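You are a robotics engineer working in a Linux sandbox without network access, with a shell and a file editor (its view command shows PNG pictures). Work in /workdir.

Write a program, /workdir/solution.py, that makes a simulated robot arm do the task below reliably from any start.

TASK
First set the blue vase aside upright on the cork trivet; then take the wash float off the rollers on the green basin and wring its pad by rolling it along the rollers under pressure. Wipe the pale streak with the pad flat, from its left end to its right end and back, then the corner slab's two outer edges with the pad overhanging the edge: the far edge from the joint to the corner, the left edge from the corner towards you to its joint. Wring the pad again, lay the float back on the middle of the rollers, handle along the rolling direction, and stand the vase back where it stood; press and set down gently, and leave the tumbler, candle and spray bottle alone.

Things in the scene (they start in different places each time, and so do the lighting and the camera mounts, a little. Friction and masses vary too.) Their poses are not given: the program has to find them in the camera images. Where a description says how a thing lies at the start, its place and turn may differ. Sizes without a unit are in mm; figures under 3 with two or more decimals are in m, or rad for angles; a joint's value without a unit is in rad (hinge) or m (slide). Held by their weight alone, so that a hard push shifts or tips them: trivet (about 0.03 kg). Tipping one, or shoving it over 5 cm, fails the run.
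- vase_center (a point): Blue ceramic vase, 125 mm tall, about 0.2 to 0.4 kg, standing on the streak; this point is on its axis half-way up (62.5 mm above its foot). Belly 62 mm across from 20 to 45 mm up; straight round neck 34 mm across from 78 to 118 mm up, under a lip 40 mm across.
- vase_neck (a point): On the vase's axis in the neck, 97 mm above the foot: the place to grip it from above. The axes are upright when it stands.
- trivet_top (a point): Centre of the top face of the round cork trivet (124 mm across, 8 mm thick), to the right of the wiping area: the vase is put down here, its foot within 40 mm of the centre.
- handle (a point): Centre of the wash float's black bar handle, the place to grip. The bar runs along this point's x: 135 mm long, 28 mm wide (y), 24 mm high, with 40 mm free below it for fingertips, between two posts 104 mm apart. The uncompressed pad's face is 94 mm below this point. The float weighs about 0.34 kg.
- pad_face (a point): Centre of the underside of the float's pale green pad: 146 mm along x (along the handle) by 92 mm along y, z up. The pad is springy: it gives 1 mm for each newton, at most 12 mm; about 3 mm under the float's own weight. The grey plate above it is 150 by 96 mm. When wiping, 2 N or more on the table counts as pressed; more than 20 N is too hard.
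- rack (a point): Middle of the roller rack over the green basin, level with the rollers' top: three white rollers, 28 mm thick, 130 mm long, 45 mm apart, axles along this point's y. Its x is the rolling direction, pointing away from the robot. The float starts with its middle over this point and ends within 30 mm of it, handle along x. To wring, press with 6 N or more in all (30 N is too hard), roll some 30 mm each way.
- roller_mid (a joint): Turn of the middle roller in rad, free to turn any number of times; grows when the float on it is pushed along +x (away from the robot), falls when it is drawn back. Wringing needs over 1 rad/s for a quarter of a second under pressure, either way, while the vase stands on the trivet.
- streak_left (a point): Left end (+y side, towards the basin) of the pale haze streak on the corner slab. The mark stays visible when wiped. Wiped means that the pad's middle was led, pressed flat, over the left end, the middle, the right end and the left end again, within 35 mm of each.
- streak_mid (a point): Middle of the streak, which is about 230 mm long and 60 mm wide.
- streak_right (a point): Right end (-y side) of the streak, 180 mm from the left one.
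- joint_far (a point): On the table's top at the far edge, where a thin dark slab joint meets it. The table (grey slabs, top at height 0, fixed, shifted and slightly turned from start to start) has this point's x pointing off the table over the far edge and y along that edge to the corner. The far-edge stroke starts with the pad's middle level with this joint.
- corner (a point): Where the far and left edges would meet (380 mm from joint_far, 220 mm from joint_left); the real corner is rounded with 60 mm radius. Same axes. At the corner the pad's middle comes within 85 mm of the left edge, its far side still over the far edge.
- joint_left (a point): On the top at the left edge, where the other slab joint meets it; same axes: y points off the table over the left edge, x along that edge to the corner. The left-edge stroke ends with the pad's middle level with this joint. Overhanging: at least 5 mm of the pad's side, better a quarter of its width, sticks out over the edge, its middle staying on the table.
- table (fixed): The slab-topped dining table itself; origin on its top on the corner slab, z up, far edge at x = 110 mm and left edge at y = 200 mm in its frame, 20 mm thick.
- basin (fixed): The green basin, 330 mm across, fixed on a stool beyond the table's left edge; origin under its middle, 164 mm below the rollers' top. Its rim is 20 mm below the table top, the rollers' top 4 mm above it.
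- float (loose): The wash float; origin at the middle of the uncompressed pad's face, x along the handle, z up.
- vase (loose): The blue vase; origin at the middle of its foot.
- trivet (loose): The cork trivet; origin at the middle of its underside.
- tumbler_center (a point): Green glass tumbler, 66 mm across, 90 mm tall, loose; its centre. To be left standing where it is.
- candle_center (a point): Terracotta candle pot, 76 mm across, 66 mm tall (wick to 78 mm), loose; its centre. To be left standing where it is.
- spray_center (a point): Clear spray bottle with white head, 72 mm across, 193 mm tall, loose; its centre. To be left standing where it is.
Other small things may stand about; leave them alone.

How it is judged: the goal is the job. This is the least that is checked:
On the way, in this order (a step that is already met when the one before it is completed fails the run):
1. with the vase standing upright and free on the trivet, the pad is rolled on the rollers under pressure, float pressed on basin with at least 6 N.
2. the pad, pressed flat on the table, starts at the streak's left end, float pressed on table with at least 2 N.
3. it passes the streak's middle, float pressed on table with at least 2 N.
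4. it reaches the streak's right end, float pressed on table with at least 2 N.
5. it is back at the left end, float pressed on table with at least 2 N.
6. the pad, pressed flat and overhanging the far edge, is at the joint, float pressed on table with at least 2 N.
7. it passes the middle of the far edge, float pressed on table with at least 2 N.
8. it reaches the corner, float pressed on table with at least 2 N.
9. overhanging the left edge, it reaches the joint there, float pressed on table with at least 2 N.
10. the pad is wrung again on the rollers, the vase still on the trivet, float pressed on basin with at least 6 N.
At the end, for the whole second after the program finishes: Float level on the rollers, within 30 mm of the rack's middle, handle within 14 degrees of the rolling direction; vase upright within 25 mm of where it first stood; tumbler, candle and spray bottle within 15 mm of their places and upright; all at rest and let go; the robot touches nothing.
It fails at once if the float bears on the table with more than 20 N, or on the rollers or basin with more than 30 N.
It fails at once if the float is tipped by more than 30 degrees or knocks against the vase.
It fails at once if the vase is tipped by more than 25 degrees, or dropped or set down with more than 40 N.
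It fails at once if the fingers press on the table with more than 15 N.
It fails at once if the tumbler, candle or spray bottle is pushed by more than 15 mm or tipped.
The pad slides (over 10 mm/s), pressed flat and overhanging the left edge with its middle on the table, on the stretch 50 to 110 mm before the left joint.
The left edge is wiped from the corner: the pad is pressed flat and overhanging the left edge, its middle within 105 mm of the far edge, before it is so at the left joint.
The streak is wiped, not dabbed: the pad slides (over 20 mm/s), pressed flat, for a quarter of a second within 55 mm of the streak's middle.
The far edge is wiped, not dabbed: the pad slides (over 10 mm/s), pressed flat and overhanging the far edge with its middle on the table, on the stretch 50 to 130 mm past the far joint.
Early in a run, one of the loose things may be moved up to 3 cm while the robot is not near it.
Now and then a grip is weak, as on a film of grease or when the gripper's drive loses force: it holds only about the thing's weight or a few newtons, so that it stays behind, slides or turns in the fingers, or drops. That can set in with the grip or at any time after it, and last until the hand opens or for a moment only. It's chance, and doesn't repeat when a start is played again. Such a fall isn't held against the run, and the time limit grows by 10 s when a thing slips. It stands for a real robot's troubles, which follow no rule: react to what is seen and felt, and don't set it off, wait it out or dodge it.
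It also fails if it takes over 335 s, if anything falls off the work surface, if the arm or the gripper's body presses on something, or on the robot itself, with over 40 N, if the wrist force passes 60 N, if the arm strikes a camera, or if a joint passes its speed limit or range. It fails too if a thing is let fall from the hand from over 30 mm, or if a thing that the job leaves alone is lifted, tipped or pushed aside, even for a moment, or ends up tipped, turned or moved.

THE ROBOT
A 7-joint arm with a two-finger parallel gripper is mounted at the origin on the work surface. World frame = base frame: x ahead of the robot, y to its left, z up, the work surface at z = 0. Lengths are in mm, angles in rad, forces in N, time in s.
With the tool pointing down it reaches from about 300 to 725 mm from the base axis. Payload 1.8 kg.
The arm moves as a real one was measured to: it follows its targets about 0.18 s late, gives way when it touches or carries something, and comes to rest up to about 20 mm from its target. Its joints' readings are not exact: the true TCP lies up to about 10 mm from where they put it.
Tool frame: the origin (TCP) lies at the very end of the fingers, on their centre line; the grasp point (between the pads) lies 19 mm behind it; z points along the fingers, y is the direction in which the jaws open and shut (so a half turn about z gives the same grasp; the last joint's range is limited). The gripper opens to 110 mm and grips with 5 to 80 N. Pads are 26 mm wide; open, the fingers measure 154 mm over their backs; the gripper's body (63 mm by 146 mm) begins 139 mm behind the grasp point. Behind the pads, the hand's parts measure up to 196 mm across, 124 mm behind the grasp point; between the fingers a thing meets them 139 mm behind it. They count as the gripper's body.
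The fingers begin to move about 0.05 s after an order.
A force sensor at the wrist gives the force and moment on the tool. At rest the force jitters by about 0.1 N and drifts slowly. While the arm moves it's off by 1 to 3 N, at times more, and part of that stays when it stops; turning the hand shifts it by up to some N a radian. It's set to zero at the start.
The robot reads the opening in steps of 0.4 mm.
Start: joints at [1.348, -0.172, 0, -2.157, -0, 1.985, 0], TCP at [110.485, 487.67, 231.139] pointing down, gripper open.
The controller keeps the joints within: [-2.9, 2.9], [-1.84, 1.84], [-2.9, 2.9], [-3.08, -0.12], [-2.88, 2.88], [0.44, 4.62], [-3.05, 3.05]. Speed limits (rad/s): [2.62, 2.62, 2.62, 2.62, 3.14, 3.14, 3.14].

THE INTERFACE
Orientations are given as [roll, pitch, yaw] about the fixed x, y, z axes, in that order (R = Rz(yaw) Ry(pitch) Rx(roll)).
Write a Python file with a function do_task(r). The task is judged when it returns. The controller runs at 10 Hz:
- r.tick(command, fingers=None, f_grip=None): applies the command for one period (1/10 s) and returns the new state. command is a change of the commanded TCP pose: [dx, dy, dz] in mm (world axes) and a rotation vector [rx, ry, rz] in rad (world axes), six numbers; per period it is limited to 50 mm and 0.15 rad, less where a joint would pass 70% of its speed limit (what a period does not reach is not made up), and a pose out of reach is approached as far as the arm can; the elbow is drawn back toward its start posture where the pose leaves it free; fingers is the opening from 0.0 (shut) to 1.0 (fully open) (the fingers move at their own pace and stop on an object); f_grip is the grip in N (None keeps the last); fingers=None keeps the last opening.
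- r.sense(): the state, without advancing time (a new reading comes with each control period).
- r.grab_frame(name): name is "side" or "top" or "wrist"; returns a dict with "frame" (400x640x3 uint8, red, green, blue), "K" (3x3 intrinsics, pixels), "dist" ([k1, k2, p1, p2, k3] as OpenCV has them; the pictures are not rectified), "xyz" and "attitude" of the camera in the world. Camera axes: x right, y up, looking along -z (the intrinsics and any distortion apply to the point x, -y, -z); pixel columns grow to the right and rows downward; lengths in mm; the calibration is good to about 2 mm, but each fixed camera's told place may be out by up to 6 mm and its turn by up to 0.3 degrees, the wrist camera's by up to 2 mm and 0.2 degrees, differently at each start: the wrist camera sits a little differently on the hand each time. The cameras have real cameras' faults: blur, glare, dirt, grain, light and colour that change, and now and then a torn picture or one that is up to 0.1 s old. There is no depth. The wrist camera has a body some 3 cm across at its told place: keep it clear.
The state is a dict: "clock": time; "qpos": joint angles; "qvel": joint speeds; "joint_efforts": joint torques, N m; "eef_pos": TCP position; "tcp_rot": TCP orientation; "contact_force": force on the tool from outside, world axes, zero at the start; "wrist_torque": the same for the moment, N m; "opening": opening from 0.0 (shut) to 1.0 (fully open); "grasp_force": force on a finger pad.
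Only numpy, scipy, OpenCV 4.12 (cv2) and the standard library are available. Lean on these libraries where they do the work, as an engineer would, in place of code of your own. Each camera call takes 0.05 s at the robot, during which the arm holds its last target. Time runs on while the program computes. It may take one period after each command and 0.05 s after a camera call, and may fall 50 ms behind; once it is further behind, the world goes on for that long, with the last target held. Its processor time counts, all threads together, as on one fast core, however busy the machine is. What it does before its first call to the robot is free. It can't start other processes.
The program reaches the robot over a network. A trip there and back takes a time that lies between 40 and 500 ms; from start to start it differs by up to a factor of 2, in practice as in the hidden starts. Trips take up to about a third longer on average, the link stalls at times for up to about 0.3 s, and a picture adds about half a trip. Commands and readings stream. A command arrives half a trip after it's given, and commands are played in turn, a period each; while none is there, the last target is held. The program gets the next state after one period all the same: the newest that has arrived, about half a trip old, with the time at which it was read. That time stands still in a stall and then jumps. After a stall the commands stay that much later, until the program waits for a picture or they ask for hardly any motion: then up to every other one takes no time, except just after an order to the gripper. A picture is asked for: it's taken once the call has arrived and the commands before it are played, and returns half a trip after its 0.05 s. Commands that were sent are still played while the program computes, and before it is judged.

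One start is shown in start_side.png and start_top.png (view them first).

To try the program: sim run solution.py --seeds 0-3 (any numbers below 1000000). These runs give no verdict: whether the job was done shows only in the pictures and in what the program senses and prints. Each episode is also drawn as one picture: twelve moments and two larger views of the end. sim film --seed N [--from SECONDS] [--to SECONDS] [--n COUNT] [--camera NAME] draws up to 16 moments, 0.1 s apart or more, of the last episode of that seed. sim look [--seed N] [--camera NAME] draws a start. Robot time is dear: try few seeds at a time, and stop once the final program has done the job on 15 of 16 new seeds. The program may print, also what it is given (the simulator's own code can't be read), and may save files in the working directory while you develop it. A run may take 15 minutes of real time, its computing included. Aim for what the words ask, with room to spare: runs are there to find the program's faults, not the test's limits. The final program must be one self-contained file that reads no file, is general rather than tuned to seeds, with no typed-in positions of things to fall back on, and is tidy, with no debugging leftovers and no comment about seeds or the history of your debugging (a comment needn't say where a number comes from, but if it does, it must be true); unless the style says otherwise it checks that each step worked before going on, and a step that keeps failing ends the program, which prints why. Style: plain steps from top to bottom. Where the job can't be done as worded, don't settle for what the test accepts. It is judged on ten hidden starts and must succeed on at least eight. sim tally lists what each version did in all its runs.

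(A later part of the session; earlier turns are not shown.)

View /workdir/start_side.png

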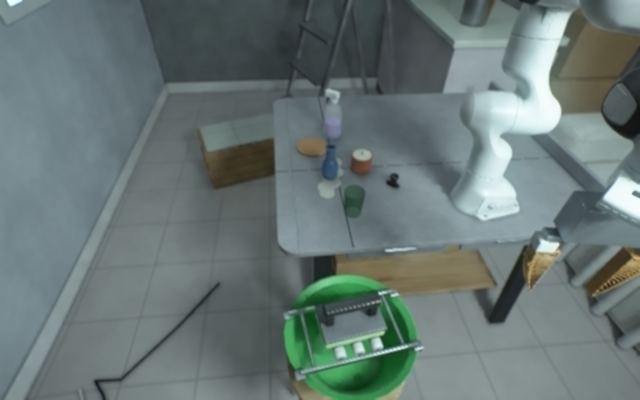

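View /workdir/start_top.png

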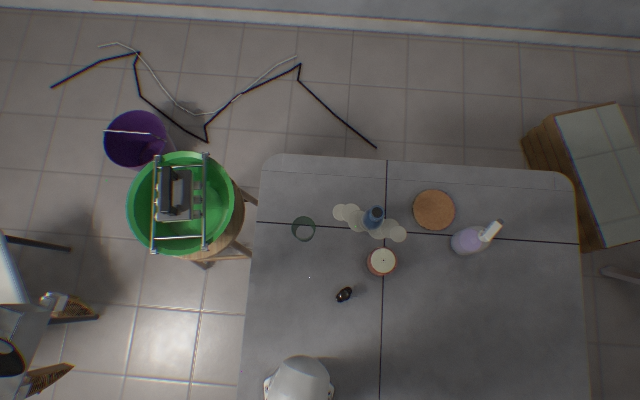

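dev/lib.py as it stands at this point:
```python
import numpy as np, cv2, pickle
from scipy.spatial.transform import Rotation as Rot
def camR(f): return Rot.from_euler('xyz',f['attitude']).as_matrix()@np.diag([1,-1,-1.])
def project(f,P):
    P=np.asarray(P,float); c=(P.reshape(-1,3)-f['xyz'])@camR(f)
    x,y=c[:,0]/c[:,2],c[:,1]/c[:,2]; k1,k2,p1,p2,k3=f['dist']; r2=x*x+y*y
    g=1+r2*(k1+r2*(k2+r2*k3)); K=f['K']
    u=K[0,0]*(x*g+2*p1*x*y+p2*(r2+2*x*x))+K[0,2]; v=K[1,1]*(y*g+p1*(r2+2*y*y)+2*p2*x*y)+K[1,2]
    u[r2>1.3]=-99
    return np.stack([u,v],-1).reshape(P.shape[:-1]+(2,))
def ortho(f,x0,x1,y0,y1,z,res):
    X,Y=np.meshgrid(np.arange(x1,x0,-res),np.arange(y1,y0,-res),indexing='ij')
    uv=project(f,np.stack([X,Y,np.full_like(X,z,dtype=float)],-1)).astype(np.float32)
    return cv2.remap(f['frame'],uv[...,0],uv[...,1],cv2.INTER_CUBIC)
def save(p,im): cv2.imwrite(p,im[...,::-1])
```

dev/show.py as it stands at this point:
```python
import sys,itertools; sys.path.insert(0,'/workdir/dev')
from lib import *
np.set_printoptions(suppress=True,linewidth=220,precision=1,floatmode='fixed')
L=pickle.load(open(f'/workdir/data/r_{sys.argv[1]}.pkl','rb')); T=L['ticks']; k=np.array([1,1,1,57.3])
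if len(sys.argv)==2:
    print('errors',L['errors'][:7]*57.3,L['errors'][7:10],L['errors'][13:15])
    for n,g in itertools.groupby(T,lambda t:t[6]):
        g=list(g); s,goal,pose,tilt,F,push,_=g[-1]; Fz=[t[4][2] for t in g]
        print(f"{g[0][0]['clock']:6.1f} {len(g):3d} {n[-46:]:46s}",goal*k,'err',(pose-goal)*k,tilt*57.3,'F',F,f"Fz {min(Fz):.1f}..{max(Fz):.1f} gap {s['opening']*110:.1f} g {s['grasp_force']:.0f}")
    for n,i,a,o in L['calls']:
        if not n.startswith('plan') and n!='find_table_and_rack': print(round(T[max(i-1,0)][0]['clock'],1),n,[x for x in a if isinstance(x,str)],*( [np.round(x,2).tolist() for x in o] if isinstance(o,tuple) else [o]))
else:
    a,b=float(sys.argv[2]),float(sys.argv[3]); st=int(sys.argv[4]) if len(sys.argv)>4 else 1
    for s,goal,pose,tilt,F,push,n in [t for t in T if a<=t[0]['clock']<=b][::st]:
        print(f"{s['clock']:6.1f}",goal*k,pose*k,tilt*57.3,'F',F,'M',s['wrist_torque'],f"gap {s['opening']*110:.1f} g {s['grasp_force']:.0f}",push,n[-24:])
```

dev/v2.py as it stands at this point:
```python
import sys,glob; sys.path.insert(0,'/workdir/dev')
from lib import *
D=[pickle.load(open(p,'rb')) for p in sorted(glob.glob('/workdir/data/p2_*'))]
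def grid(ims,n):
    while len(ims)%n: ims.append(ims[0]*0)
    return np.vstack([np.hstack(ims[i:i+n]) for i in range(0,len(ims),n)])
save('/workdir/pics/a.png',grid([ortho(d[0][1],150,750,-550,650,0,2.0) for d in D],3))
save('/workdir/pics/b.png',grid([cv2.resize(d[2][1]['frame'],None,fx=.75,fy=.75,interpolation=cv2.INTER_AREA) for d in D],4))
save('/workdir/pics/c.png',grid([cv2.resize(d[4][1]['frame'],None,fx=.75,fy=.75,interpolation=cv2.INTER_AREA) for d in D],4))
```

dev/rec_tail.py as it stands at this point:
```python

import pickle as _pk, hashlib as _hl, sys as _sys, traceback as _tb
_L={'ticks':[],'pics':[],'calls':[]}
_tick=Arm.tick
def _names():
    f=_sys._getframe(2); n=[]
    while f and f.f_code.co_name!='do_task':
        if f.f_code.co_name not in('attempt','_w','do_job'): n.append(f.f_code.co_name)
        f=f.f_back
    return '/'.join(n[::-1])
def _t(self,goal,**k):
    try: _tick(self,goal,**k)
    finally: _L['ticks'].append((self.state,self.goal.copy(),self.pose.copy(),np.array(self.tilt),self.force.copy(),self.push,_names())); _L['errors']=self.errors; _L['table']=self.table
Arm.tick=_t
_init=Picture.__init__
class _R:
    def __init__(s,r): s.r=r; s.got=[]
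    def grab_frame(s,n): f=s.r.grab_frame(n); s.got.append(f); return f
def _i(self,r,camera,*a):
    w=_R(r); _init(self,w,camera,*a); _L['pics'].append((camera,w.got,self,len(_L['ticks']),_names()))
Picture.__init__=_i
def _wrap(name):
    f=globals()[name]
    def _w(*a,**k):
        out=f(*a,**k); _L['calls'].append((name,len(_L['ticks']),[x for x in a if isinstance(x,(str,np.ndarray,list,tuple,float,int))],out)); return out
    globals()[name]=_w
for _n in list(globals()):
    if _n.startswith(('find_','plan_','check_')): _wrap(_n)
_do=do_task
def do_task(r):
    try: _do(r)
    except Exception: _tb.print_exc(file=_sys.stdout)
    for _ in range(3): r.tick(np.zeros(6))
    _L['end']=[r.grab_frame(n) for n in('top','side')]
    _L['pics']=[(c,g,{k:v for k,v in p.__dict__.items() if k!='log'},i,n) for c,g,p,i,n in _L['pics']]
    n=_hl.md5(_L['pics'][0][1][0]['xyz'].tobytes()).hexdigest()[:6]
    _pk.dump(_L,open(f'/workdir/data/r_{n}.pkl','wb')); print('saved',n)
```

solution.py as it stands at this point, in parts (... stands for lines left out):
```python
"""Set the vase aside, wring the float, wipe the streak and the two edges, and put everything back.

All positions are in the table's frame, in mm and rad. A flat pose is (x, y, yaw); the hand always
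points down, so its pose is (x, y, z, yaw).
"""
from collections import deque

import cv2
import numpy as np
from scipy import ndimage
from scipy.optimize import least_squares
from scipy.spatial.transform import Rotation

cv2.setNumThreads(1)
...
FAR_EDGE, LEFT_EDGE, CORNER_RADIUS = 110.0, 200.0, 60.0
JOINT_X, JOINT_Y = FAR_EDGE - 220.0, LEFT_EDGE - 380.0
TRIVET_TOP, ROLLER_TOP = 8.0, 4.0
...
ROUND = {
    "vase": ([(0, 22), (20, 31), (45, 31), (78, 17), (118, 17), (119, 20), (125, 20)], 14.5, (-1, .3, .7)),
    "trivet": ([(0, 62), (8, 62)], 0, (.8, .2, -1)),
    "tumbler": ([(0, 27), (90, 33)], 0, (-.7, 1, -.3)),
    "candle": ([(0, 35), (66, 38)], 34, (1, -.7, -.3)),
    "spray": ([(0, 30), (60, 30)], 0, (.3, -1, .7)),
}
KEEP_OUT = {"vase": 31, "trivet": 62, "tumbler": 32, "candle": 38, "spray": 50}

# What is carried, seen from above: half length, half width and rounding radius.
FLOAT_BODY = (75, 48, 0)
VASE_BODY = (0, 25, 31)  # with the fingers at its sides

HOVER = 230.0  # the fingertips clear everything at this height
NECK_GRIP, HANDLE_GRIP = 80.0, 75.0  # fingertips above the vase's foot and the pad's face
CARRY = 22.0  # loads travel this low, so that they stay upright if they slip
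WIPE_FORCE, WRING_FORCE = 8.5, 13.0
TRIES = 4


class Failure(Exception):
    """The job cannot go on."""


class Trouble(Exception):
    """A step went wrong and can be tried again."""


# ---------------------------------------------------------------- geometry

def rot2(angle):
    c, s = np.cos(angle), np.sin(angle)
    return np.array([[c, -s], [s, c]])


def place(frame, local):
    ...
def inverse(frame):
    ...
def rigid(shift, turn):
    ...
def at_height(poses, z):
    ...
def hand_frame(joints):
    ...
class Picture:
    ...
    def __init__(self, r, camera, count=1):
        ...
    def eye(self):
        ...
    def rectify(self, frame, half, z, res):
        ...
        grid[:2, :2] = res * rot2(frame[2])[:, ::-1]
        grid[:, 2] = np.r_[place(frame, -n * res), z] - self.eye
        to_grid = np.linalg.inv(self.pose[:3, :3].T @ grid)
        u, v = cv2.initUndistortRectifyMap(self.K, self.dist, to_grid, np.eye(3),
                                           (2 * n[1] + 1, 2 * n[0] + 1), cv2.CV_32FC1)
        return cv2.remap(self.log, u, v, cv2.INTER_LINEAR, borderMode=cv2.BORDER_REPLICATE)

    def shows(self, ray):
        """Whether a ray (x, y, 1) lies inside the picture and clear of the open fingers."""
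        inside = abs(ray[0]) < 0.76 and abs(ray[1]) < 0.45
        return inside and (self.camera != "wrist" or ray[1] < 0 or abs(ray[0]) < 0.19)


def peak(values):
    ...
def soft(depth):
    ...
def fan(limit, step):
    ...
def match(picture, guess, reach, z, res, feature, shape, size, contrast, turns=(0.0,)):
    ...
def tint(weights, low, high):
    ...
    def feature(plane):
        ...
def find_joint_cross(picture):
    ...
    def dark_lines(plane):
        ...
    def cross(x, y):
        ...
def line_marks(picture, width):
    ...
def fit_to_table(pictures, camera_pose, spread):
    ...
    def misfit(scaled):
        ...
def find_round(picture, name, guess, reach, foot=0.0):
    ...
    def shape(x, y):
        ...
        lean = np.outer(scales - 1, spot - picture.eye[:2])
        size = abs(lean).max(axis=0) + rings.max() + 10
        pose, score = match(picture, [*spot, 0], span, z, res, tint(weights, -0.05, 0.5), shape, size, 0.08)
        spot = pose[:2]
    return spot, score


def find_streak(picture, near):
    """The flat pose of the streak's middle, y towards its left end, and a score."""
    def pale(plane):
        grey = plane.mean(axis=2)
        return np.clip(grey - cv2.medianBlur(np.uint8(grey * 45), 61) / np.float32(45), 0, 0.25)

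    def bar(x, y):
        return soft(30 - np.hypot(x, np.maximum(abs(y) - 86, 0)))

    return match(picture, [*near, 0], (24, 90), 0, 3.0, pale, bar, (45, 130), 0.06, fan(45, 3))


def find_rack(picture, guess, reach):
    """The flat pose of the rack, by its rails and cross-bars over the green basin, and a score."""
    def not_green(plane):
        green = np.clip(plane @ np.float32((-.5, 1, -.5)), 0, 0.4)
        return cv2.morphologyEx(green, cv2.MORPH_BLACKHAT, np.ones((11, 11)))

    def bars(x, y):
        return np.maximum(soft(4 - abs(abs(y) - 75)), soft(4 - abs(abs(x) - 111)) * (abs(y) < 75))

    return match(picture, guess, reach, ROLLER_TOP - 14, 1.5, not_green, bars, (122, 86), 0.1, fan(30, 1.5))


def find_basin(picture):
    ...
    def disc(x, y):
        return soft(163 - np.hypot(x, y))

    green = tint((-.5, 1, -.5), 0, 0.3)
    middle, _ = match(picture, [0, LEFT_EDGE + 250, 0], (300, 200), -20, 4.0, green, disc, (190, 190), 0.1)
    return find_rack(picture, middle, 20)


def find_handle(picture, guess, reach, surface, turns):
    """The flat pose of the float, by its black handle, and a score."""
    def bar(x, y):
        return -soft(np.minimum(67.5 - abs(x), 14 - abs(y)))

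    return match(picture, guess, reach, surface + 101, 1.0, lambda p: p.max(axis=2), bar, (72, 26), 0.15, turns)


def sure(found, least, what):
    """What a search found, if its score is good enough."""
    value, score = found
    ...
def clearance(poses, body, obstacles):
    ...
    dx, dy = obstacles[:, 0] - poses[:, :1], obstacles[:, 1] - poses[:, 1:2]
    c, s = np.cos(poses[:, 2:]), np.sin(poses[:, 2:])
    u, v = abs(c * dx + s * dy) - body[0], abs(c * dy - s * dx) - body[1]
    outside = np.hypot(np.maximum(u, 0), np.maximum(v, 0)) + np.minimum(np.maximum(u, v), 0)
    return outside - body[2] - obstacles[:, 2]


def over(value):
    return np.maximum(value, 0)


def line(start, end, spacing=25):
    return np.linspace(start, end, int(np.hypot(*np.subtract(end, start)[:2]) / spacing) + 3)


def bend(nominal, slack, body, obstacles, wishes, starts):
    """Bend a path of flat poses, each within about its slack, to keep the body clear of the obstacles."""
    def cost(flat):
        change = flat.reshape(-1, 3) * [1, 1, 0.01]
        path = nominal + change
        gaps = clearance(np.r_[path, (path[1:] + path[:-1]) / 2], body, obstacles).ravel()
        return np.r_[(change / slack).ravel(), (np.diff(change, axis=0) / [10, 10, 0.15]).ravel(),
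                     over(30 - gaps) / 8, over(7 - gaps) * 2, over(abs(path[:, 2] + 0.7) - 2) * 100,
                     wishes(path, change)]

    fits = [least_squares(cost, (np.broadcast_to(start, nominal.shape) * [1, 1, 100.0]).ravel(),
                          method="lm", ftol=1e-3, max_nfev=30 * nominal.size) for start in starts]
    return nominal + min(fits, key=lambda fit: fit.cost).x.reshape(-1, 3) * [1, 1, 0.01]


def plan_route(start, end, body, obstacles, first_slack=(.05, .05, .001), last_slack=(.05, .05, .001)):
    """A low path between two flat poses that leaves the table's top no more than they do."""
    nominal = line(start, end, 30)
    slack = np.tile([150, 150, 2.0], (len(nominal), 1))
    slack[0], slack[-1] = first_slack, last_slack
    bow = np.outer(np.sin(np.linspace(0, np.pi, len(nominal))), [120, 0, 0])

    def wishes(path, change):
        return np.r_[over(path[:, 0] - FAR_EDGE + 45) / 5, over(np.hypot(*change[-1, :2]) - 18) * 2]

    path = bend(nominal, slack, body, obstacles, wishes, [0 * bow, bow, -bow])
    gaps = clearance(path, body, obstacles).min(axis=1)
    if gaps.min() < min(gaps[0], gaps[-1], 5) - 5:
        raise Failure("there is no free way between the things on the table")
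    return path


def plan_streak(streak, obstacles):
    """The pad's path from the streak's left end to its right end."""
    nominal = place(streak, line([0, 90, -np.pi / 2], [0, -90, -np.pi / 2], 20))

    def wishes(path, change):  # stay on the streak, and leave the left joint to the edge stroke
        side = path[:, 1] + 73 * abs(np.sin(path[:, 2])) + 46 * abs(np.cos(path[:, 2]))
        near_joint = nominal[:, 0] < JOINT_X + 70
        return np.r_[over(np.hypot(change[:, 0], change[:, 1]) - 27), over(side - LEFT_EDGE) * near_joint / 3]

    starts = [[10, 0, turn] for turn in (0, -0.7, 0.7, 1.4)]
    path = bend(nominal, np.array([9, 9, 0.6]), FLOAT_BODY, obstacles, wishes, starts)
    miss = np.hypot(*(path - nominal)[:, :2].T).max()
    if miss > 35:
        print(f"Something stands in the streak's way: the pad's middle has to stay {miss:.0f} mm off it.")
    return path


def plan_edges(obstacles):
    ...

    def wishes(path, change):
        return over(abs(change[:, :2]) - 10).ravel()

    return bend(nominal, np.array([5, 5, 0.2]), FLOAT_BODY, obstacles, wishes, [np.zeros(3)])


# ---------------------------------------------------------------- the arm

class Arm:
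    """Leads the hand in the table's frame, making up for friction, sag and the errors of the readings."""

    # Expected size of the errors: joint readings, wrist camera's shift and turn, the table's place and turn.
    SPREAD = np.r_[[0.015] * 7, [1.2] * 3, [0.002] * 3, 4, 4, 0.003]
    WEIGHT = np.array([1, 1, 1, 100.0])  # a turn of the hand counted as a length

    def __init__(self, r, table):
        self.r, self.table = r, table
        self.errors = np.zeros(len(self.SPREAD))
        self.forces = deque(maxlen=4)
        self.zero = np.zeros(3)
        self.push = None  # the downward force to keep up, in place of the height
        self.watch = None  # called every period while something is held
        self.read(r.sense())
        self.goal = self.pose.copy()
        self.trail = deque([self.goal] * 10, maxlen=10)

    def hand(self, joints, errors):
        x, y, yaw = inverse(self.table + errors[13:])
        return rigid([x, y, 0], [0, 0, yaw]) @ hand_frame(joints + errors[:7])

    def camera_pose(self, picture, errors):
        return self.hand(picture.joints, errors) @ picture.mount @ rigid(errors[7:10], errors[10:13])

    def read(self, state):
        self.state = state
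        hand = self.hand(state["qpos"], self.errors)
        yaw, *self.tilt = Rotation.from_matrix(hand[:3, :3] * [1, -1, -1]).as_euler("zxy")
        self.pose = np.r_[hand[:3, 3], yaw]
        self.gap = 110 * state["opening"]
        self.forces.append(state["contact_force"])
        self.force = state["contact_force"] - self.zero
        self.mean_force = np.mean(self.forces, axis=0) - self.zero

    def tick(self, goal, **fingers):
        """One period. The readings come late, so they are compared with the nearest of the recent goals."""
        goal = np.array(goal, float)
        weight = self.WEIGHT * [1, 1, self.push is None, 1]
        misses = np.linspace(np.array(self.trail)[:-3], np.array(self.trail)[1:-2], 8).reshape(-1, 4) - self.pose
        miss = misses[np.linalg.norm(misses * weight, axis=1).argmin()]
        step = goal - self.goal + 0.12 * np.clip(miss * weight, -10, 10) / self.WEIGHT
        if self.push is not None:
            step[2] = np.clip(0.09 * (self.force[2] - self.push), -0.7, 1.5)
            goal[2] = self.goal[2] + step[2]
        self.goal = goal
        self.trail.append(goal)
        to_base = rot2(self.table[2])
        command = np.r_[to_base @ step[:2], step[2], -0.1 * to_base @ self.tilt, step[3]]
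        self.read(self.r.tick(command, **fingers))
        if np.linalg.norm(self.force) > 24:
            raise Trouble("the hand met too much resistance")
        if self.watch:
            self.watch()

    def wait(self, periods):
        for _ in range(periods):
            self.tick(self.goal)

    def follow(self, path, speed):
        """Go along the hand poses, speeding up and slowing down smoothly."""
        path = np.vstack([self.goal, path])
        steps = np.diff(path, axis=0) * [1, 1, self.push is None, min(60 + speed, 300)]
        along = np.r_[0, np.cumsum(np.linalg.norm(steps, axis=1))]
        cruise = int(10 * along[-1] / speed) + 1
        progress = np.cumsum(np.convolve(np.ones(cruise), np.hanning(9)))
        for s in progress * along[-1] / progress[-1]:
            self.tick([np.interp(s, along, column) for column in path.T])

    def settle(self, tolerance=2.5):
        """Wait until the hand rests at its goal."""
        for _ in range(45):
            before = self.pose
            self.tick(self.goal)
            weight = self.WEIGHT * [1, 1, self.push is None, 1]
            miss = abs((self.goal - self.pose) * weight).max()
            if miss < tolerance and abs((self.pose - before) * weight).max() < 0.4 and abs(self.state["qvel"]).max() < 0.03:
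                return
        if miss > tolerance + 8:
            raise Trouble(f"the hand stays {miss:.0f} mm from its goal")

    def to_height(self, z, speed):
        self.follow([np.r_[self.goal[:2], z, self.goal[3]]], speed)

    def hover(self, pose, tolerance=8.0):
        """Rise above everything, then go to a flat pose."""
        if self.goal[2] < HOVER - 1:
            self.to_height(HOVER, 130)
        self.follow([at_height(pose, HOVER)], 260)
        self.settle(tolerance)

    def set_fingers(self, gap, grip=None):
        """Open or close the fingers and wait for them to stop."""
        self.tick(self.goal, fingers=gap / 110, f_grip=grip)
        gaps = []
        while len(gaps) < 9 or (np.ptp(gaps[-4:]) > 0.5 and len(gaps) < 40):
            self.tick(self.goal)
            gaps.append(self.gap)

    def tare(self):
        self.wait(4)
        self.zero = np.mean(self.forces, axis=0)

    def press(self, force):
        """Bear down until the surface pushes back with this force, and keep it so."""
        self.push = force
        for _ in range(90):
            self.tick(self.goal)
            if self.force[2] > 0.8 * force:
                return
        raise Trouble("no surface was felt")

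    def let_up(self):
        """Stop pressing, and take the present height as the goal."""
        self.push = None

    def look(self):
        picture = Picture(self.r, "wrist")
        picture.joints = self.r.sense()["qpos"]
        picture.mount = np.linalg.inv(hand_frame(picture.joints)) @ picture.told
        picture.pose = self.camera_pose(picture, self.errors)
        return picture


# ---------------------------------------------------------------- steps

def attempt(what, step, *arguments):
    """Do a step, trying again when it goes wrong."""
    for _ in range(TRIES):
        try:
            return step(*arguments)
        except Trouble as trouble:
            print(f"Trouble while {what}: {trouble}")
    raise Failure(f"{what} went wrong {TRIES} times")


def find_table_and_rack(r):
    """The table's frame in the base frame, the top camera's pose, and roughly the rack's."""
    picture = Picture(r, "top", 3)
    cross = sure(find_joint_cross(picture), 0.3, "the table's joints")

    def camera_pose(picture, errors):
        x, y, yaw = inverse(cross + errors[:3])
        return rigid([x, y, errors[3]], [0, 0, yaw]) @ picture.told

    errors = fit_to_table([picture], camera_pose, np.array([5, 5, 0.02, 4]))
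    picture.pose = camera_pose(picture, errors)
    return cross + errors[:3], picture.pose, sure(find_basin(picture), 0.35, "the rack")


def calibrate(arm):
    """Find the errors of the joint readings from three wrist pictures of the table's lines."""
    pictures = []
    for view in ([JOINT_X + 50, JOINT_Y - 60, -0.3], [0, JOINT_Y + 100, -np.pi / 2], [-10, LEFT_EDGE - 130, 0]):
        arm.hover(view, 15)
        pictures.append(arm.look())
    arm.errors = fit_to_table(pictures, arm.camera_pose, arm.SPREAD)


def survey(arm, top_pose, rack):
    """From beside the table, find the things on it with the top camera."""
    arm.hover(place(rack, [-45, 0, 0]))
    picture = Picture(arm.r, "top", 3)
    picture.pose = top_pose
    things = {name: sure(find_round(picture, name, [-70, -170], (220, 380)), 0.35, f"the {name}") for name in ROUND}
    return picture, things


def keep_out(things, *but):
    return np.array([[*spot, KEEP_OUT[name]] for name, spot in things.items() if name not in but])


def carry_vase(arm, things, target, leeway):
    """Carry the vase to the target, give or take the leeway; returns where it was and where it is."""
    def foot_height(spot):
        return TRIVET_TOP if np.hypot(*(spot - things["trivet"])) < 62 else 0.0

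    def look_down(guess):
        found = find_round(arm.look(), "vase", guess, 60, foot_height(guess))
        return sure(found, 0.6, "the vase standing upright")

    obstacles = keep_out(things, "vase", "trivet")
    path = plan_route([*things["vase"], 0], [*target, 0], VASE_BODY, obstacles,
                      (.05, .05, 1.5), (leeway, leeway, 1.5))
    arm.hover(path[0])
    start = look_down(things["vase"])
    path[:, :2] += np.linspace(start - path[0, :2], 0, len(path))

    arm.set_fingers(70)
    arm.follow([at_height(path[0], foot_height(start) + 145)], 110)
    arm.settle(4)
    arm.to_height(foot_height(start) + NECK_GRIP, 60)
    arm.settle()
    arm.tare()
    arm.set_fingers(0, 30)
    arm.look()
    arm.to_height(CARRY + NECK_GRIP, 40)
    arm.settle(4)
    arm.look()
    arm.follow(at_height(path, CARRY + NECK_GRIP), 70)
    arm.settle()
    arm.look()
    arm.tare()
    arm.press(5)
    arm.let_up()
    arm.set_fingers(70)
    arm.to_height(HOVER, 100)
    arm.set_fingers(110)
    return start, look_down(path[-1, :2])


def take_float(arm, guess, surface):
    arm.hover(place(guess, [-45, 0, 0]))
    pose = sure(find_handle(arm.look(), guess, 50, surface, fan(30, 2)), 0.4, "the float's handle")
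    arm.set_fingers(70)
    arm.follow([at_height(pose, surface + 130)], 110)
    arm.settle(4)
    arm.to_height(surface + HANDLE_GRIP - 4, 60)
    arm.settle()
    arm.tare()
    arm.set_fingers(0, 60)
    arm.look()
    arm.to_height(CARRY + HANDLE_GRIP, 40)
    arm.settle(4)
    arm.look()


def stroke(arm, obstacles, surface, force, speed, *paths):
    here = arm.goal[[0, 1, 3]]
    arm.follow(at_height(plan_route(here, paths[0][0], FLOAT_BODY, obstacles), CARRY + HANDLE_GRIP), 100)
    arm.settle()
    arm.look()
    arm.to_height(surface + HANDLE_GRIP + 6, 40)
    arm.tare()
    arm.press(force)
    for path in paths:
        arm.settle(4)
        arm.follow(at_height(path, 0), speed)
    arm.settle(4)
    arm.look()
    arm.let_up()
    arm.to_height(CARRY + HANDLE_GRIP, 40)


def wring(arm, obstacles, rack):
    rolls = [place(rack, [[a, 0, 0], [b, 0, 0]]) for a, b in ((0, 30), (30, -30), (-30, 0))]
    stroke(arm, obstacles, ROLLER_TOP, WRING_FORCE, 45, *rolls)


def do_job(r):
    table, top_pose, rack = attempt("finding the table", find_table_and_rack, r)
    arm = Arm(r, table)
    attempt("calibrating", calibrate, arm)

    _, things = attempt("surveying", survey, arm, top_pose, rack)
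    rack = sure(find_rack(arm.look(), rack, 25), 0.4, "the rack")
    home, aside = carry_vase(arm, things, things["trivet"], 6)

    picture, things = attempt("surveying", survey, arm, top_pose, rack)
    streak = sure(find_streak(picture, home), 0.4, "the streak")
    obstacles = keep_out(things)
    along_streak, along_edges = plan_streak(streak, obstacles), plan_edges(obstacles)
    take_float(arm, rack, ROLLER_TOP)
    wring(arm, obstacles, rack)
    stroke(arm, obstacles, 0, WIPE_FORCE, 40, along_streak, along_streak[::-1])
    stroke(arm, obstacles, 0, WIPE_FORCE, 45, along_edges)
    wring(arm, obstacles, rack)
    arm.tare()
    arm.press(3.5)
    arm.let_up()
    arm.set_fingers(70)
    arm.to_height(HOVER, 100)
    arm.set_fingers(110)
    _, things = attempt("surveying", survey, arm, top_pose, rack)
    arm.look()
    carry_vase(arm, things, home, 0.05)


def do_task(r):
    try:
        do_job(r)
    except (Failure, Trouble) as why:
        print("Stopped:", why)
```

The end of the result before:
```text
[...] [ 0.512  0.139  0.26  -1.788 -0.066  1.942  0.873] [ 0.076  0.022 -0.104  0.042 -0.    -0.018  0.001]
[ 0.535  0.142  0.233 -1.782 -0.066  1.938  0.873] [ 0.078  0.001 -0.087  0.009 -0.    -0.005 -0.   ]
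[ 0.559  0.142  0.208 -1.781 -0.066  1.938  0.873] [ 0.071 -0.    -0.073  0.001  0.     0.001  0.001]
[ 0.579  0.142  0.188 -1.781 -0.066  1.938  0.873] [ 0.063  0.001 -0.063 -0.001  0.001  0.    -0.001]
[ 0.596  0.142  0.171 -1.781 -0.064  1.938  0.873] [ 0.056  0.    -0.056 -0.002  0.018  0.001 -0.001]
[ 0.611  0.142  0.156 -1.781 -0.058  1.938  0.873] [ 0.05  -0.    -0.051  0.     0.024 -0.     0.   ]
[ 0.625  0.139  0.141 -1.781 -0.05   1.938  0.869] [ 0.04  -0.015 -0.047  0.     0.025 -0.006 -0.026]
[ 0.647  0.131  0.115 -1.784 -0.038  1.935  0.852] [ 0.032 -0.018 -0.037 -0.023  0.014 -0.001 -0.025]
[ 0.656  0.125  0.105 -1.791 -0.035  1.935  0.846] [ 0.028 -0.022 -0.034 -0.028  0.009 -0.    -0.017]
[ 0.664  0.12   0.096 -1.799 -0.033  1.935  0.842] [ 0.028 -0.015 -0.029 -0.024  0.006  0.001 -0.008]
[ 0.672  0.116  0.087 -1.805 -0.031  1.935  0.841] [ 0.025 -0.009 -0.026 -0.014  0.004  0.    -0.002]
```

```bash
cd /workdir; python3 - <<'E'
s=open('solution.py').read()
head=s[:s.index('# ---------------------------------------------------------------- the arm')]

head=head.replace('''CARRY = 22.0  # loads travel this low, so that they stay upright if they slip
WIPE_FORCE, WRING_FORCE = 8.5, 13.0
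''','''CARRY = 20.0  # loads travel this low, so that they stay upright if they slip
FLOAT_WEIGHT, WIPE_FORCE, WRING_FORCE = 3.3, 8.5, 12.0  # N; the pad gives 1 mm for each
''')
head=head.replace('''    def shows(self, ray):''','''    def points(self, z):
        """Where each pixel's ray meets the plane at height z."""
        rows, columns = self.log.shape[:2]
        pixels = np.float32(np.mgrid[:columns, :rows].T).reshape(-1, 1, 2)
        rays = np.c_[cv2.undistortPoints(pixels, self.K, self.dist)[:, 0], np.ones(len(pixels))] @ self.pose[:3, :3].T
        return (self.eye[:2] + rays[:, :2] * (z - self.eye[2]) / rays[:, 2:]).reshape(rows, columns, 2)

    def shows(self, ray):''')
a=head.index('def find_streak'); b=head.index('def find_rack')
head=head[:a]+'''def bare_table(picture, things):
    """Each pixel's point on the table, and whether it shows the table's top rather than a known solid thing."""
    points = picture.points(0)
    x, y = points[..., 0], points[..., 1]
    bare = (-330 < x) & (x < FAR_EDGE - 3) & (-560 < y) & (y < LEFT_EDGE - 3)
    bare &= np.hypot(over(x - FAR_EDGE + CORNER_RADIUS), over(y - LEFT_EDGE + CORNER_RADIUS)) < CORNER_RADIUS - 3
    for name, spot in things.items():
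        for z in np.linspace(0, HEIGHT[name], 5):
            scale = picture.eye[2] / (picture.eye[2] - z)
            cx, cy = picture.eye[:2] + (spot - picture.eye[:2]) * scale
            bare &= (x - cx) ** 2 + (y - cy) ** 2 > ((KEEP_OUT[name] + 5) * scale) ** 2
    return points, bare


def find_clutter(picture, things):
    """Any other things on the table, by being very dark or strongly coloured, as rows of (x, y, radius)."""
    points, bare = bare_table(picture, things)
    unlike = cv2.GaussianBlur(picture.log, (0, 0), 1.0) - np.median(picture.log[bare], axis=0)
    odd = bare & ((unlike.mean(axis=2) < -0.8) | (np.ptp(unlike, axis=2) > 0.45))
    labels, count = ndimage.label(ndimage.binary_opening(odd, np.ones((4, 4))))
    circles = [cv2.minEnclosingCircle(np.float32(points[labels == i + 1])) for i in range(count)]
    return np.reshape([[*centre, radius + 5] for centre, radius in circles], (-1, 3))


def find_streak(picture, near, things):
    """The flat pose of the streak's middle, y towards its left end, and a score."""
    def pale(plane):
        grey = plane.mean(axis=2)
        return np.clip(grey - cv2.medianBlur(np.uint8(grey * 45), 61) / np.float32(45), 0, 0.25)

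    def bar(x, y):
        return soft(30 - np.hypot(x, over(abs(y) - 86)))

    points, bare = bare_table(picture, {name: spot for name, spot in things.items() if name != "tumbler"})
    picture = copy(picture)
    table = np.median(picture.log[bare & (np.linalg.norm(points - near, axis=2) < 150)], axis=0)
    picture.log = np.where(bare[..., None], picture.log, table)
    return match(picture, [*near, 0], (33, 99), 0, 3.0, pale, bar, (45, 130), 0.06, fan(45, 3))


'''+head[b:]
head=head.replace('from collections import deque\n','from collections import deque\nfrom copy import copy\n')
head=head.replace('''"spray": 50}
''','''"spray": 50}
HEIGHT = {"vase": 135, "trivet": 8, "tumbler": 90, "candle": 70, "spray": 193}
''')
head=head.replace('''def over(value):
    return np.maximum(value, 0)


''','').replace('''def rot2(angle):''','''def over(value):
    return np.maximum(value, 0)


def rot2(angle):''')
head=head.replace('over(abs(path[:, 2] + 0.7) - 2) * 100','over(abs(path[:, 2] + 0.6) - 1.8) * 100')
head=head.replace('''def find_handle(picture, guess, reach, surface, turns):
    """The flat pose of the float, by its black handle, and a score."""''','''def find_handle(picture, guess, reach, face, turns):
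    """The flat pose of the float whose pad's face is at this height, by its black handle, and a score."""''').replace('surface + 101','face + 104')

tail='''# ---------------------------------------------------------------- the arm

class Arm:
    """Leads the hand in the table's frame, making up for friction, sag and the errors of the readings."""

    # Expected size of the errors: joint readings, wrist camera's shift and turn, the table's place and turn.
    SPREAD = np.r_[[0.015] * 7, [1.2] * 3, [0.002] * 3, 4, 4, 0.003]

    def __init__(self, r, table):
        self.r, self.table = r, table
        self.errors = np.zeros(len(self.SPREAD))
        self.forces, self.zero = deque(maxlen=4), np.zeros(3)
        self.push = None  # the downward force that is kept up in place of a height
        self.held = None  # the fingers' gap and grip while they hold something
        self.watch = None  # a further check, made every period
        self.read(r.sense())
        self.goal, self.miss = self.pose.copy(), np.zeros(4)
        self.trail = deque([self.goal] * 10, maxlen=10)

    def hand(self, joints, errors):
        x, y, yaw = inverse(self.table + errors[13:])
        return rigid([x, y, 0], [0, 0, yaw]) @ hand_frame(joints + errors[:7])

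    def camera_pose(self, picture, errors):
        return self.hand(picture.joints, errors) @ picture.mount @ rigid(errors[7:10], errors[10:13])

    def look(self):
        picture = Picture(self.r, "wrist")
        picture.joints = self.r.sense()["qpos"]
        picture.mount = np.linalg.inv(hand_frame(picture.joints)) @ picture.told
        picture.pose = self.camera_pose(picture, self.errors)
        self.read(self.r.sense())
        return picture

    def read(self, state):
        hand = self.hand(state["qpos"], self.errors)
        yaw, *self.tilt = Rotation.from_matrix(hand[:3, :3] * [1, -1, -1]).as_euler("zxy")
        self.pose = np.r_[hand[:3, 3], yaw]
        self.gap, self.grip = 110 * state["opening"], state["grasp_force"]
        self.forces.append(state["contact_force"])
        self.force = np.mean(self.forces, axis=0) - self.zero

    @property
    def weights(self):
        """What a miss in x, y, z and yaw counts for, in mm."""
        return np.array([1, 1, self.push is None, 100.0])

    def tick(self, goal, ease=(0, 0), **fingers):
        """One period. The readings come late, so they are compared with the nearest of the recent goals."""
        trail, goal = np.array(self.trail), np.array(goal, float)
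        misses = (np.linspace(trail[:-3], trail[1:-2], 8).reshape(-1, 4) - self.pose) * self.weights
        miss = np.clip(misses[np.linalg.norm(misses, axis=1).argmin()], -10, 10) / [1, 1, 1, 100]
        step = goal - self.goal + 0.12 * miss + 0.3 * (miss - self.miss)
        if self.push is not None:
            step[2] = np.clip(0.25 * (self.forces[-1][2] - self.zero[2] - self.push), -2.5, 2.5)
            goal[2] = self.goal[2] + step[2]
        self.goal, self.miss = goal, miss
        self.trail.append(goal)
        to_base = rot2(self.table[2])
        command = np.r_[to_base @ step[:2] + ease, step[2], -0.1 * to_base @ self.tilt, step[3]]
        self.read(self.r.tick(command, **fingers))

        if np.linalg.norm(self.force) > 22 and self.force @ command[:3] < 0:
            raise Trouble("the hand met too much resistance")
        if self.held and (abs(self.gap - self.held[0]) > 3 or self.grip < self.held[1] / 3):
            raise Trouble(f"the grip gave way (gap {self.gap:.0f} mm, {self.grip:.0f} N)")
        if self.watch:
            self.watch()

    def follow(self, path, speed):
        """Go along the hand poses, speeding up and slowing down smoothly."""
        path = np.vstack([self.goal, path])
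        steps = np.diff(path, axis=0) * [1, 1, self.push is None, min(50 + speed, 280)]
        along = np.r_[0, np.cumsum(np.linalg.norm(steps, axis=1))]
        progress = np.cumsum(np.convolve(np.ones(int(10 * along[-1] / speed) + 1), np.hanning(9)[1:-1]))
        for s in progress * along[-1] / progress[-1]:
            self.tick([np.interp(s, along, column) for column in path.T])

    def settle(self, tolerance):
        """Wait until the hand is all but still, within the tolerance of its goal."""
        poses = [self.pose]
        for _ in range(45):
            self.tick(self.goal)
            poses.append(self.pose)
            miss = abs((self.goal - self.pose) * self.weights).max()
            if len(poses) > 2 and miss < tolerance and abs((poses[-1] - poses[-3]) * self.weights).max() < 1.2:
                return
        if miss > tolerance + 8:
            raise Trouble(f"the hand stays {miss:.0f} mm from its goal")

    def to_height(self, z, speed):
        self.follow([np.r_[self.goal[:2], z, self.goal[3]]], speed)

    def hover(self, pose, tolerance=12.0):
        """Rise above everything, open the fingers wide, and go to a flat pose."""
        if self.goal[2] < HOVER - 10:
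            self.to_height(HOVER, 150)
        self.tick(self.goal, fingers=1.0)
        self.follow([at_height(pose, HOVER)], 280)
        self.settle(tolerance)

    def set_fingers(self, gap, grip=None):
        """Open or close the fingers and wait for them to stop."""
        self.tick(self.goal, fingers=gap / 110, f_grip=grip)
        gaps = [self.gap]
        while len(gaps) < 30 and (len(gaps) < 4 or np.ptp(gaps[-3:]) > 0.5 or abs(gaps[-1] - gaps[0]) < 3):
            self.tick(self.goal)
            gaps.append(self.gap)

    def tare(self):
        self.zero = np.mean(self.forces, axis=0)
        self.force = np.zeros(3)

    def grasp(self, pose, z, width, grip):
        """Come down from above with the fingertips to height z, and close on a part of this width."""
        self.tick(self.goal, fingers=70 / 110)
        self.follow([at_height(pose, z + 65)], 120)
        self.settle(7)
        self.to_height(z, 70)
        self.settle(3)
        self.tare()
        self.set_fingers(0, grip)
        if abs(self.gap - width) > 7:
            raise Trouble(f"the fingers closed to {self.gap:.0f} mm on a part {width} mm wide")
        self.held = self.gap, grip

    def lift(self, z):
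        """Lift what was just grasped, and feel that its weight comes along."""
        self.to_height(z + 3, 50)
        self.settle(7)
        if self.force[2] > -1.2:
            raise Trouble("the load stayed behind")
        self.tare()

    def press(self, force, lowest):
        """Bear down until the surface pushes back with this force and keep it so; whether it did."""
        self.push = force
        for _ in range(80):
            if self.force[2] > 0.75 * force or self.pose[2] < lowest:
                break
            self.tick(self.goal)
        return self.force[2] > 0.75 * force

    def let_up(self):
        """Stop pressing, and take the strain out of the arm so that it does not spring when set free."""
        self.push = self.watch = None
        goal = np.r_[self.goal[:2], self.pose[2] - 4, self.goal[3]]
        self.trail.extend([goal] * 10)
        self.tick(goal, ease=3 * np.clip(self.force[:2], -3, 3))

    def release(self):
        """Let go, and rise clear."""
        self.held = None
        self.let_up()
        if self.gap < 65:
            self.set_fingers(70)
        self.to_height(HOVER, 130)

    def abandon(self, spot, force, lowest):
        """After trouble: stop watching the grip, go to a spot, lower whatever is still held, and let go."""
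        self.held = self.watch = None
        try:
            if 15 < self.gap < 50:
                self.follow([np.r_[spot, self.goal[2:]]], 60)
                self.press(force, lowest)
        finally:
            self.release()


# ---------------------------------------------------------------- the steps

def attempt(what, step, *arguments):
    """Do a step, trying again when it goes wrong."""
    for _ in range(TRIES):
        try:
            return step(*arguments)
        except Trouble as trouble:
            print(f"Trouble while {what}: {trouble}.")
    raise Failure(f"{what} went wrong {TRIES} times")


class Scene:
    """What is known about the things, starting with the table and the rack as the top camera sees them."""

    def __init__(self, r):
        picture = Picture(r, "top", 3)
        cross = sure(find_joint_cross(picture), 0.3, "the table's joints")

        def camera_pose(picture, errors):
            x, y, yaw = inverse(cross + errors[:3])
            return rigid([x, y, errors[3]], [0, 0, yaw]) @ picture.told

        errors = fit_to_table([picture], camera_pose, np.array([5, 5, 0.02, 4]))
        self.table = cross + errors[:3]
        self.top_pose = picture.pose = camera_pose(picture, errors)
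        self.rack = self.float = sure(find_basin(picture), 0.35, "the rack")
        self.things, self.clutter, self.top_picture = {}, None, None
        self.vase_home = None
        self.handle_in_hand = None

    def obstacles(self, *but):
        known = [[*spot, KEEP_OUT[name]] for name, spot in self.things.items() if name not in but]
        return np.vstack([known, self.clutter])

    def vase_foot(self, spot):
        return TRIVET_TOP if np.hypot(*(spot - self.things["trivet"])) < 62 else 0.0


def calibrate(arm):
    """Find the errors of the joint readings from three wrist pictures of the table's lines."""
    pictures = []
    for view in ([JOINT_X + 70, JOINT_Y - 60, -0.3], [0, JOINT_Y + 100, -np.pi / 2], [-10, LEFT_EDGE - 130, 0]):
        arm.hover(view, 25)
        pictures.append(arm.look())
    arm.errors = fit_to_table(pictures, arm.camera_pose, arm.SPREAD)


def survey(arm, scene):
    """From over the basin, find the rack with the wrist camera and the table's things with the top camera."""
    arm.hover(place(scene.rack, [-45, 0, 0]))
    scene.rack = sure(find_rack(arm.look(), scene.rack, 25), 0.4, "the rack")
    picture = scene.top_picture = Picture(arm.r, "top", 3)
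    picture.pose = scene.top_pose
    for name in ROUND:
        scene.things[name] = sure(find_round(picture, name, [-70, -170], (220, 380)), 0.3, f"the {name}")
    scene.clutter = find_clutter(picture, scene.things)


def see_vase(arm, scene, yaw):
    """Find the vase from straight above."""
    guess = scene.things["vase"]
    arm.hover([*guess, yaw])
    found = find_round(arm.look(), "vase", guess, 75, scene.vase_foot(guess))
    scene.things["vase"] = sure(found, 0.55, "the vase standing upright")
    return scene.things["vase"]


def move_vase(arm, scene, target, leeway):
    """Carry the vase by its neck to the target, or up to the leeway from it where there is more room."""
    obstacles = scene.obstacles("vase", "trivet", "spray")
    obstacles = np.vstack([obstacles, [*scene.things["spray"], 72]])  # its head is level with the fingers' wide roots
    path = plan_route([*scene.things["vase"], 0], [*target, 0], VASE_BODY, obstacles, leeway)
    start, end = see_vase(arm, scene, path[0, 2]), path[-1, :2]
    path[:, :2] += np.linspace(start - path[0, :2], 0, len(path))
    if scene.vase_home is None:
        scene.vase_home = start

    try:
        arm.grasp(path[0], scene.vase_foot(start) + NECK_GRIP, 34, 30)
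        arm.lift(CARRY + NECK_GRIP)
        arm.follow(at_height(path, CARRY + NECK_GRIP + 3), 65)
        arm.settle(4)
        arm.tare()
        if not arm.press(5, scene.vase_foot(end) + NECK_GRIP - 12):
            raise Trouble("the vase met no support")
        arm.release()
    except Trouble:
        spot = arm.pose[:2]
        out = spot - scene.things["trivet"]
        if 34 < np.hypot(*out) < 90 and arm.force[2] < 1.2:  # still borne, over the trivet's rim
            spot = scene.things["trivet"] + out / np.hypot(*out) * (30 if np.hypot(*out) < 62 else 95)
        scene.things["vase"] = spot
        arm.abandon(spot, 5, scene.vase_foot(spot) + NECK_GRIP - 6)
        raise

    scene.things["vase"] = end
    miss = np.hypot(*(see_vase(arm, scene, path[-1, 2]) - end))
    if miss > 12:
        raise Trouble(f"the vase stands {miss:.0f} mm from where it should")


def locate_streak(arm, scene):
    """Find the streak with both cameras, since glare can hide it from either."""
    arm.hover([scene.vase_home[0] - 70, scene.vase_home[1], 0])
    close_up = arm.look()
    survey(arm, scene)
    found = [find_streak(picture, scene.vase_home, scene.things) for picture in (close_up, scene.top_picture)]
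    return sure(max(found, key=lambda streak: streak[1]), 0.45, "the streak")


def surface_under(spot):
    return ROLLER_TOP if spot[1] > LEFT_EDGE + 50 else 0.0


def see_float(arm, scene):
    """Find the float, lying free, from above."""
    guess = scene.float
    arm.hover(place(guess, [-45, 0, 0]))
    found = find_handle(arm.look(), guess, 70, surface_under(guess) - FLOAT_WEIGHT, fan(45, 3))
    scene.float = sure(found, 0.4, "the float's handle")
    return scene.float


def handle_in_hand(arm):
    """Where the handle seems to lie in the hand, or None if it is not there."""
    picture, hand = arm.look(), arm.pose[[0, 1, 3]]
    picture.pose = arm.hand(picture.joints, arm.errors) @ picture.mount
    pose, score = find_handle(picture, hand, 20, arm.pose[2] - HANDLE_GRIP, [0.0])
    return place(inverse(hand), pose[:2]) if score > 0.3 else None


def check_handle(arm, scene):
    """The handle must lie in the hand as it did when it was grasped; a bad picture gets a second chance."""
    for _ in range(2):
        now = handle_in_hand(arm)
        if now is not None and np.hypot(*(now - scene.handle_in_hand)) < 4:
            return
    raise Trouble("the float has shifted in the fingers")


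def take_float(arm, scene):
    pose = see_float(arm, scene)
    arm.grasp(pose, surface_under(pose) - FLOAT_WEIGHT + HANDLE_GRIP, 28, 60)
    scene.handle_in_hand = handle_in_hand(arm)
    if scene.handle_in_hand is None or np.hypot(*scene.handle_in_hand) > 9:
        raise Trouble("the handle is not held by its middle")
    arm.lift(CARRY + HANDLE_GRIP)


def carry_float(arm, scene, pose):
    """Carry the float low to a flat pose, looking at it whenever its weight seems to be gone."""
    def watch_weight():
        if arm.force[2] > 0.65 * FLOAT_WEIGHT:
            check_handle(arm, scene)
            arm.tare()

    if np.hypot(*(arm.goal[:2] - pose[:2])) > 20:
        check_handle(arm, scene)
    path = plan_route(arm.goal[[0, 1, 3]], pose, FLOAT_BODY, scene.obstacles())
    arm.watch = watch_weight
    arm.follow(at_height(path, CARRY + HANDLE_GRIP), pace(path, scene.obstacles(), 110))
    arm.settle(6)
    arm.watch = None


def rub(arm, scene, legs, force, speed, then_lay_down=False):
    """Press the pad down where the first leg starts and lead it along the legs, taking the float if need be."""
    surface = surface_under(legs[0][0])

    def watch_height():
        slid = surface + HANDLE_GRIP - np.clip(arm.force[2], 0, 12) - arm.pose[2]
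        if not -5.5 < slid < 7:
            raise Trouble(f"the float has slid or turned in the fingers, by {slid:.0f} mm")

    try:
        if not arm.held:
            take_float(arm, scene)
        carry_float(arm, scene, legs[0][0])
        arm.tare()
        if not arm.press(force, surface + HANDLE_GRIP - 20):
            raise Trouble("the pad cannot be pressed down")
        arm.watch = watch_height
        for leg in legs:
            arm.settle(6)
            arm.follow(at_height(leg, 0), speed)
        arm.settle(6)
        check_handle(arm, scene)
        if then_lay_down:
            scene.float = arm.pose[[0, 1, 3]]
            arm.release()
        else:
            arm.let_up()
            arm.to_height(CARRY + HANDLE_GRIP, 50)
            arm.settle(10)
    except Trouble:
        if arm.goal[2] < HOVER - 10:
            spot = firm_ground(arm.pose[:2], scene) if 15 < arm.gap < 50 else arm.pose[:2]
            scene.float = np.r_[spot, arm.pose[3]]
            arm.abandon(spot, FLOAT_WEIGHT, surface_under(spot) + HANDLE_GRIP - 15)
        raise


def firm_ground(spot, scene):
    """The nearest spot where the float can lie: on the table's top or on the rollers."""
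    on_table = np.minimum(spot, [FAR_EDGE - 28, LEFT_EDGE - 28])
    return min(on_table, scene.rack[:2], key=lambda other: np.hypot(*(other - spot)))


def wring(arm, scene, then_lay_down=False):
    legs = [place(scene.rack, [[a, 0, 0], [b, 0, 0]]) for a, b in ((0, 32), (32, -32), (-32, 0))]
    rub(arm, scene, legs, WRING_FORCE, 50, then_lay_down)


def wipe(arm, scene, *legs):
    rub(arm, scene, legs, WIPE_FORCE, pace(legs[0], scene.obstacles(), 50))


def wring_and_lay_down(arm, scene):
    wring(arm, scene, then_lay_down=True)
    x, y, turn = place(inverse(scene.rack), see_float(arm, scene))
    if np.hypot(x, y) > 16 or abs(turn) > 0.12:
        raise Trouble(f"the float lies {np.hypot(x, y):.0f} mm and {turn:.2f} rad off the rack's middle")


def do_task(r):
    try:
        scene = attempt("finding the table", Scene, r)
        arm = Arm(r, scene.table)
        attempt("calibrating the arm", calibrate, arm)
        attempt("finding the things", survey, arm, scene)

        attempt("setting the vase aside", move_vase, arm, scene, scene.things["trivet"], 16)

        streak = attempt("finding the streak", locate_streak, arm, scene)
        along_streak = plan_streak(streak, scene.obstacles())
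        along_edges = plan_edges(scene.obstacles())

        attempt("wringing the pad", wring, arm, scene)
        attempt("wiping the streak", wipe, arm, scene, along_streak, along_streak[::-1])
        attempt("wiping the edges", wipe, arm, scene, along_edges)
        attempt("wringing the pad and laying the float back", wring_and_lay_down, arm, scene)

        attempt("standing the vase back", move_vase, arm, scene, scene.vase_home, 0)
        print("Done.")
    except Failure as why:
        print(f"Stopped: {why}.")
'''
a=head.index('def plan_route'); b=head.index('def plan_streak')
head=head[:a]+'''def plan_route(start, end, body, obstacles, leeway=None):
    """A low path between two flat poses. With a leeway, both ends may turn and the last may shift that far."""
    nominal = line(start, end, 30)
    slack = np.tile([150, 150, 2.0], (len(nominal), 1))
    slack[[0, -1]] = 0.05, 0.05, 0.001 if leeway is None else 1.5
    slack[-1, :2] += (leeway or 0) / 3
    bow = np.outer(np.sin(np.linspace(0, np.pi, len(nominal))), [120, 0, 0])

    def wishes(path, change):  # stay over the table
        return np.r_[over(path[:, 0] - FAR_EDGE + 45) / 5, over(np.hypot(*change[-1, :2]) - (leeway or 0)) * 2]

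    path = bend(nominal, slack, body, obstacles, wishes, [0 * bow, bow, -bow])
    gaps = clearance(path, body, obstacles).min(axis=1)
    if gaps.min() < min(gaps[0], gaps[-1], 5) - 5:
        raise Failure("there is no free way between the things on the table")
    return path


def pace(path, obstacles, speed):
    """The speed for leading the float along a path: lower where room is short, as the hand then strays less."""
    return speed * np.interp(clearance(path, FLOAT_BODY, obstacles).min(), [12, 24], [0.6, 1])


'''+head[b:]
open('solution.py','w').write(head+tail)
E
sed -i 's/try: _tick(self,goal,\*\*k)/try: _tick(self,goal,**k)/; s/(self.state,self.goal/(self.r.sense(),self.goal/; s/(.find_.,.plan_.,.check_.)/("find_","plan_","handle_in")/' dev/rec_tail.py
sed -i "s/ and n!='find_table_and_rack'//" dev/show.py
cat > dev/t6.py <<'E'
import sys,glob,time; sys.path.insert(0,'/workdir/dev'); sys.path.insert(0,'/workdir')
from lib import pickle,save
from solution import *
np.set_printoptions(suppress=True,linewidth=200,precision=1)
class Fake:
    def __init__(s,f): s.f=f
    def grab_frame(s,n): return s.f
for p in sorted(glob.glob('/workdir/data/p2_*')):
    d=pickle.load(open(p,'rb'))
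    sc=Scene(Fake(d[0][1])); pic=Picture(Fake(d[3][1]),'top'); pic.pose=sc.top_pose
    F={n:find_round(pic,n,[-70,-170],(220,380)) for n in ROUND}; things={n:F[n][0] for n in F}
    t=time.time(); c=find_clutter(pic,things); t=time.time()-t
    pts,bare=bare_table(pic,things); u=cv2.GaussianBlur(pic.log,(0,0),1.0)-np.median(pic.log[bare],axis=0); m=bare&(pts[...,0]>-240)
    print(p[-10:-4],[round(float(F[n][1]),2) for n in F],c,round(t,2),'darkest',cv2.dilate(np.where(m,u.mean(2),0),np.ones((4,4))).min().round(2),'chroma',cv2.erode(np.where(m,np.ptp(u,axis=2),0),np.ones((4,4))).max().round(2))
L=pickle.load(open('/workdir/data/r_79396d.pkl','rb'))
for c,g,pd,i,n in L['pics'][13:]:
    pic=Picture(Fake(g[0]),c); pic.pose=pd['pose']; hp=L['ticks'][i-1][2]; hand=hp[[0,1,3]]
    pose,s=find_handle(pic,hand,20,hp[2]-75,[0.]); p2,s2=find_handle(pic,hand,20,hp[2]-75+20,[0.]); print(n,place(inverse(hand),pose[:2]),round(s,2),'if 20 lower',place(inverse(hand),p2[:2]),round(s2,2))
E
OMP_NUM_THREADS=1 python3 dev/t6.py
```

```text
0313c7 [0.88, 0.98, 0.68, 0.86, 0.92] [[-279.7  -94.4   18.4]] 0.16 darkest -0.49 chroma 0.08
0feb15 [0.88, 0.98, 0.79, 0.84, 0.91] [] 0.19 darkest -0.42 chroma 0.1
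3f8f14 [0.86, 0.98, 0.92, 0.86, 0.81] [] 0.16 darkest -0.52 chroma 0.1
4b8201 [0.87, 0.98, 0.66, 0.84, 0.87] [[-301.2  -74.7   27.5]] 0.2 darkest -0.47 chroma 0.07
56ad34 [0.85, 0.97, 0.85, 0.85, 0.89] [[-270.4  -87.7   17.4]] 0.22 darkest -0.44 chroma 0.12
714311 [0.84, 0.98, 0.89, 0.83, 0.93] [] 0.18 darkest -0.66 chroma 0.12
79396d [0.88, 0.98, 0.94, 0.88, 0.91] [] 0.14 darkest -0.43 chroma 0.08
7e3475 [0.84, 0.98, 0.66, 0.85, 0.93] [] 0.17 darkest -0.56 chroma 0.07
b1ca4d [0.87, 0.98, 0.55, 0.83, 0.89] [[-288.6 -112.3   16.4]
 [-307.2  -96.3   14.4]] 0.14 darkest -0.49 chroma 0.1
b3eb4d [0.83, 0.99, 0.89, 0.88, 0.91] [[-298.8  -86.3   20.4]
 [-312.1  -64.8   14.2]] 0.13 darkest -0.63 chroma 0.07
c00b42 [0.86, 0.97, 0.87, 0.87, 0.81] [[-290.8  -98.8   16.3]] 0.12 darkest -0.39 chroma 0.11
cbc4d8 [0.88, 0.99, 0.83, 0.85, 0.91] [[-306.3  -93.1   12.1]] 0.15 darkest -0.54 chroma 0.1
d8bc51 [0.84, 0.98, 0.87, 0.87, 0.91] [[-286.   -98.2   28.6]] 0.16 darkest -0.34 chroma 0.13
e3219b [0.84, 0.98, 0.87, 0.84, 0.94] [[-290.8 -108.9   17.2]] 0.12 darkest -0.53 chroma 0.12
take_float/look [ 3.6 -0.8] 0.8 if 20 lower [ 5.8 -0.7] 0.76
take_float/look [ 5.6 -0.4] 0.8 if 20 lower [ 6.5 -0.3] 0.76
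wring/stroke/look [6.5 0.3] 0.8 if 20 lower [6.9 0.4] 0.76
wring/stroke/look [ 3.7 -0.7] 0.79 if 20 lower [ 5.9 -0.7] 0.77
stroke/look [ 7.3 -1.2] 0.57 if 20 lower [ 8.5 -1.7] 0.47
stroke/look [ 8.3 -1.5] 0.58 if 20 lower [16.8 -1.7] 0.43
stroke/look [ 8.  -1.1] 0.59 if 20 lower [20.   0.5] 0.49
stroke/look [ 3.6 -0.9] 0.82 if 20 lower [ 3.8 -1.1] 0.8
wring/stroke/look [4.2 0.1] 0.8 if 20 lower [5.8 0.4] 0.76
wring/stroke/look [ 4.8 -0.4] 0.79 if 20 lower [ 6.6 -0.4] 0.77
```

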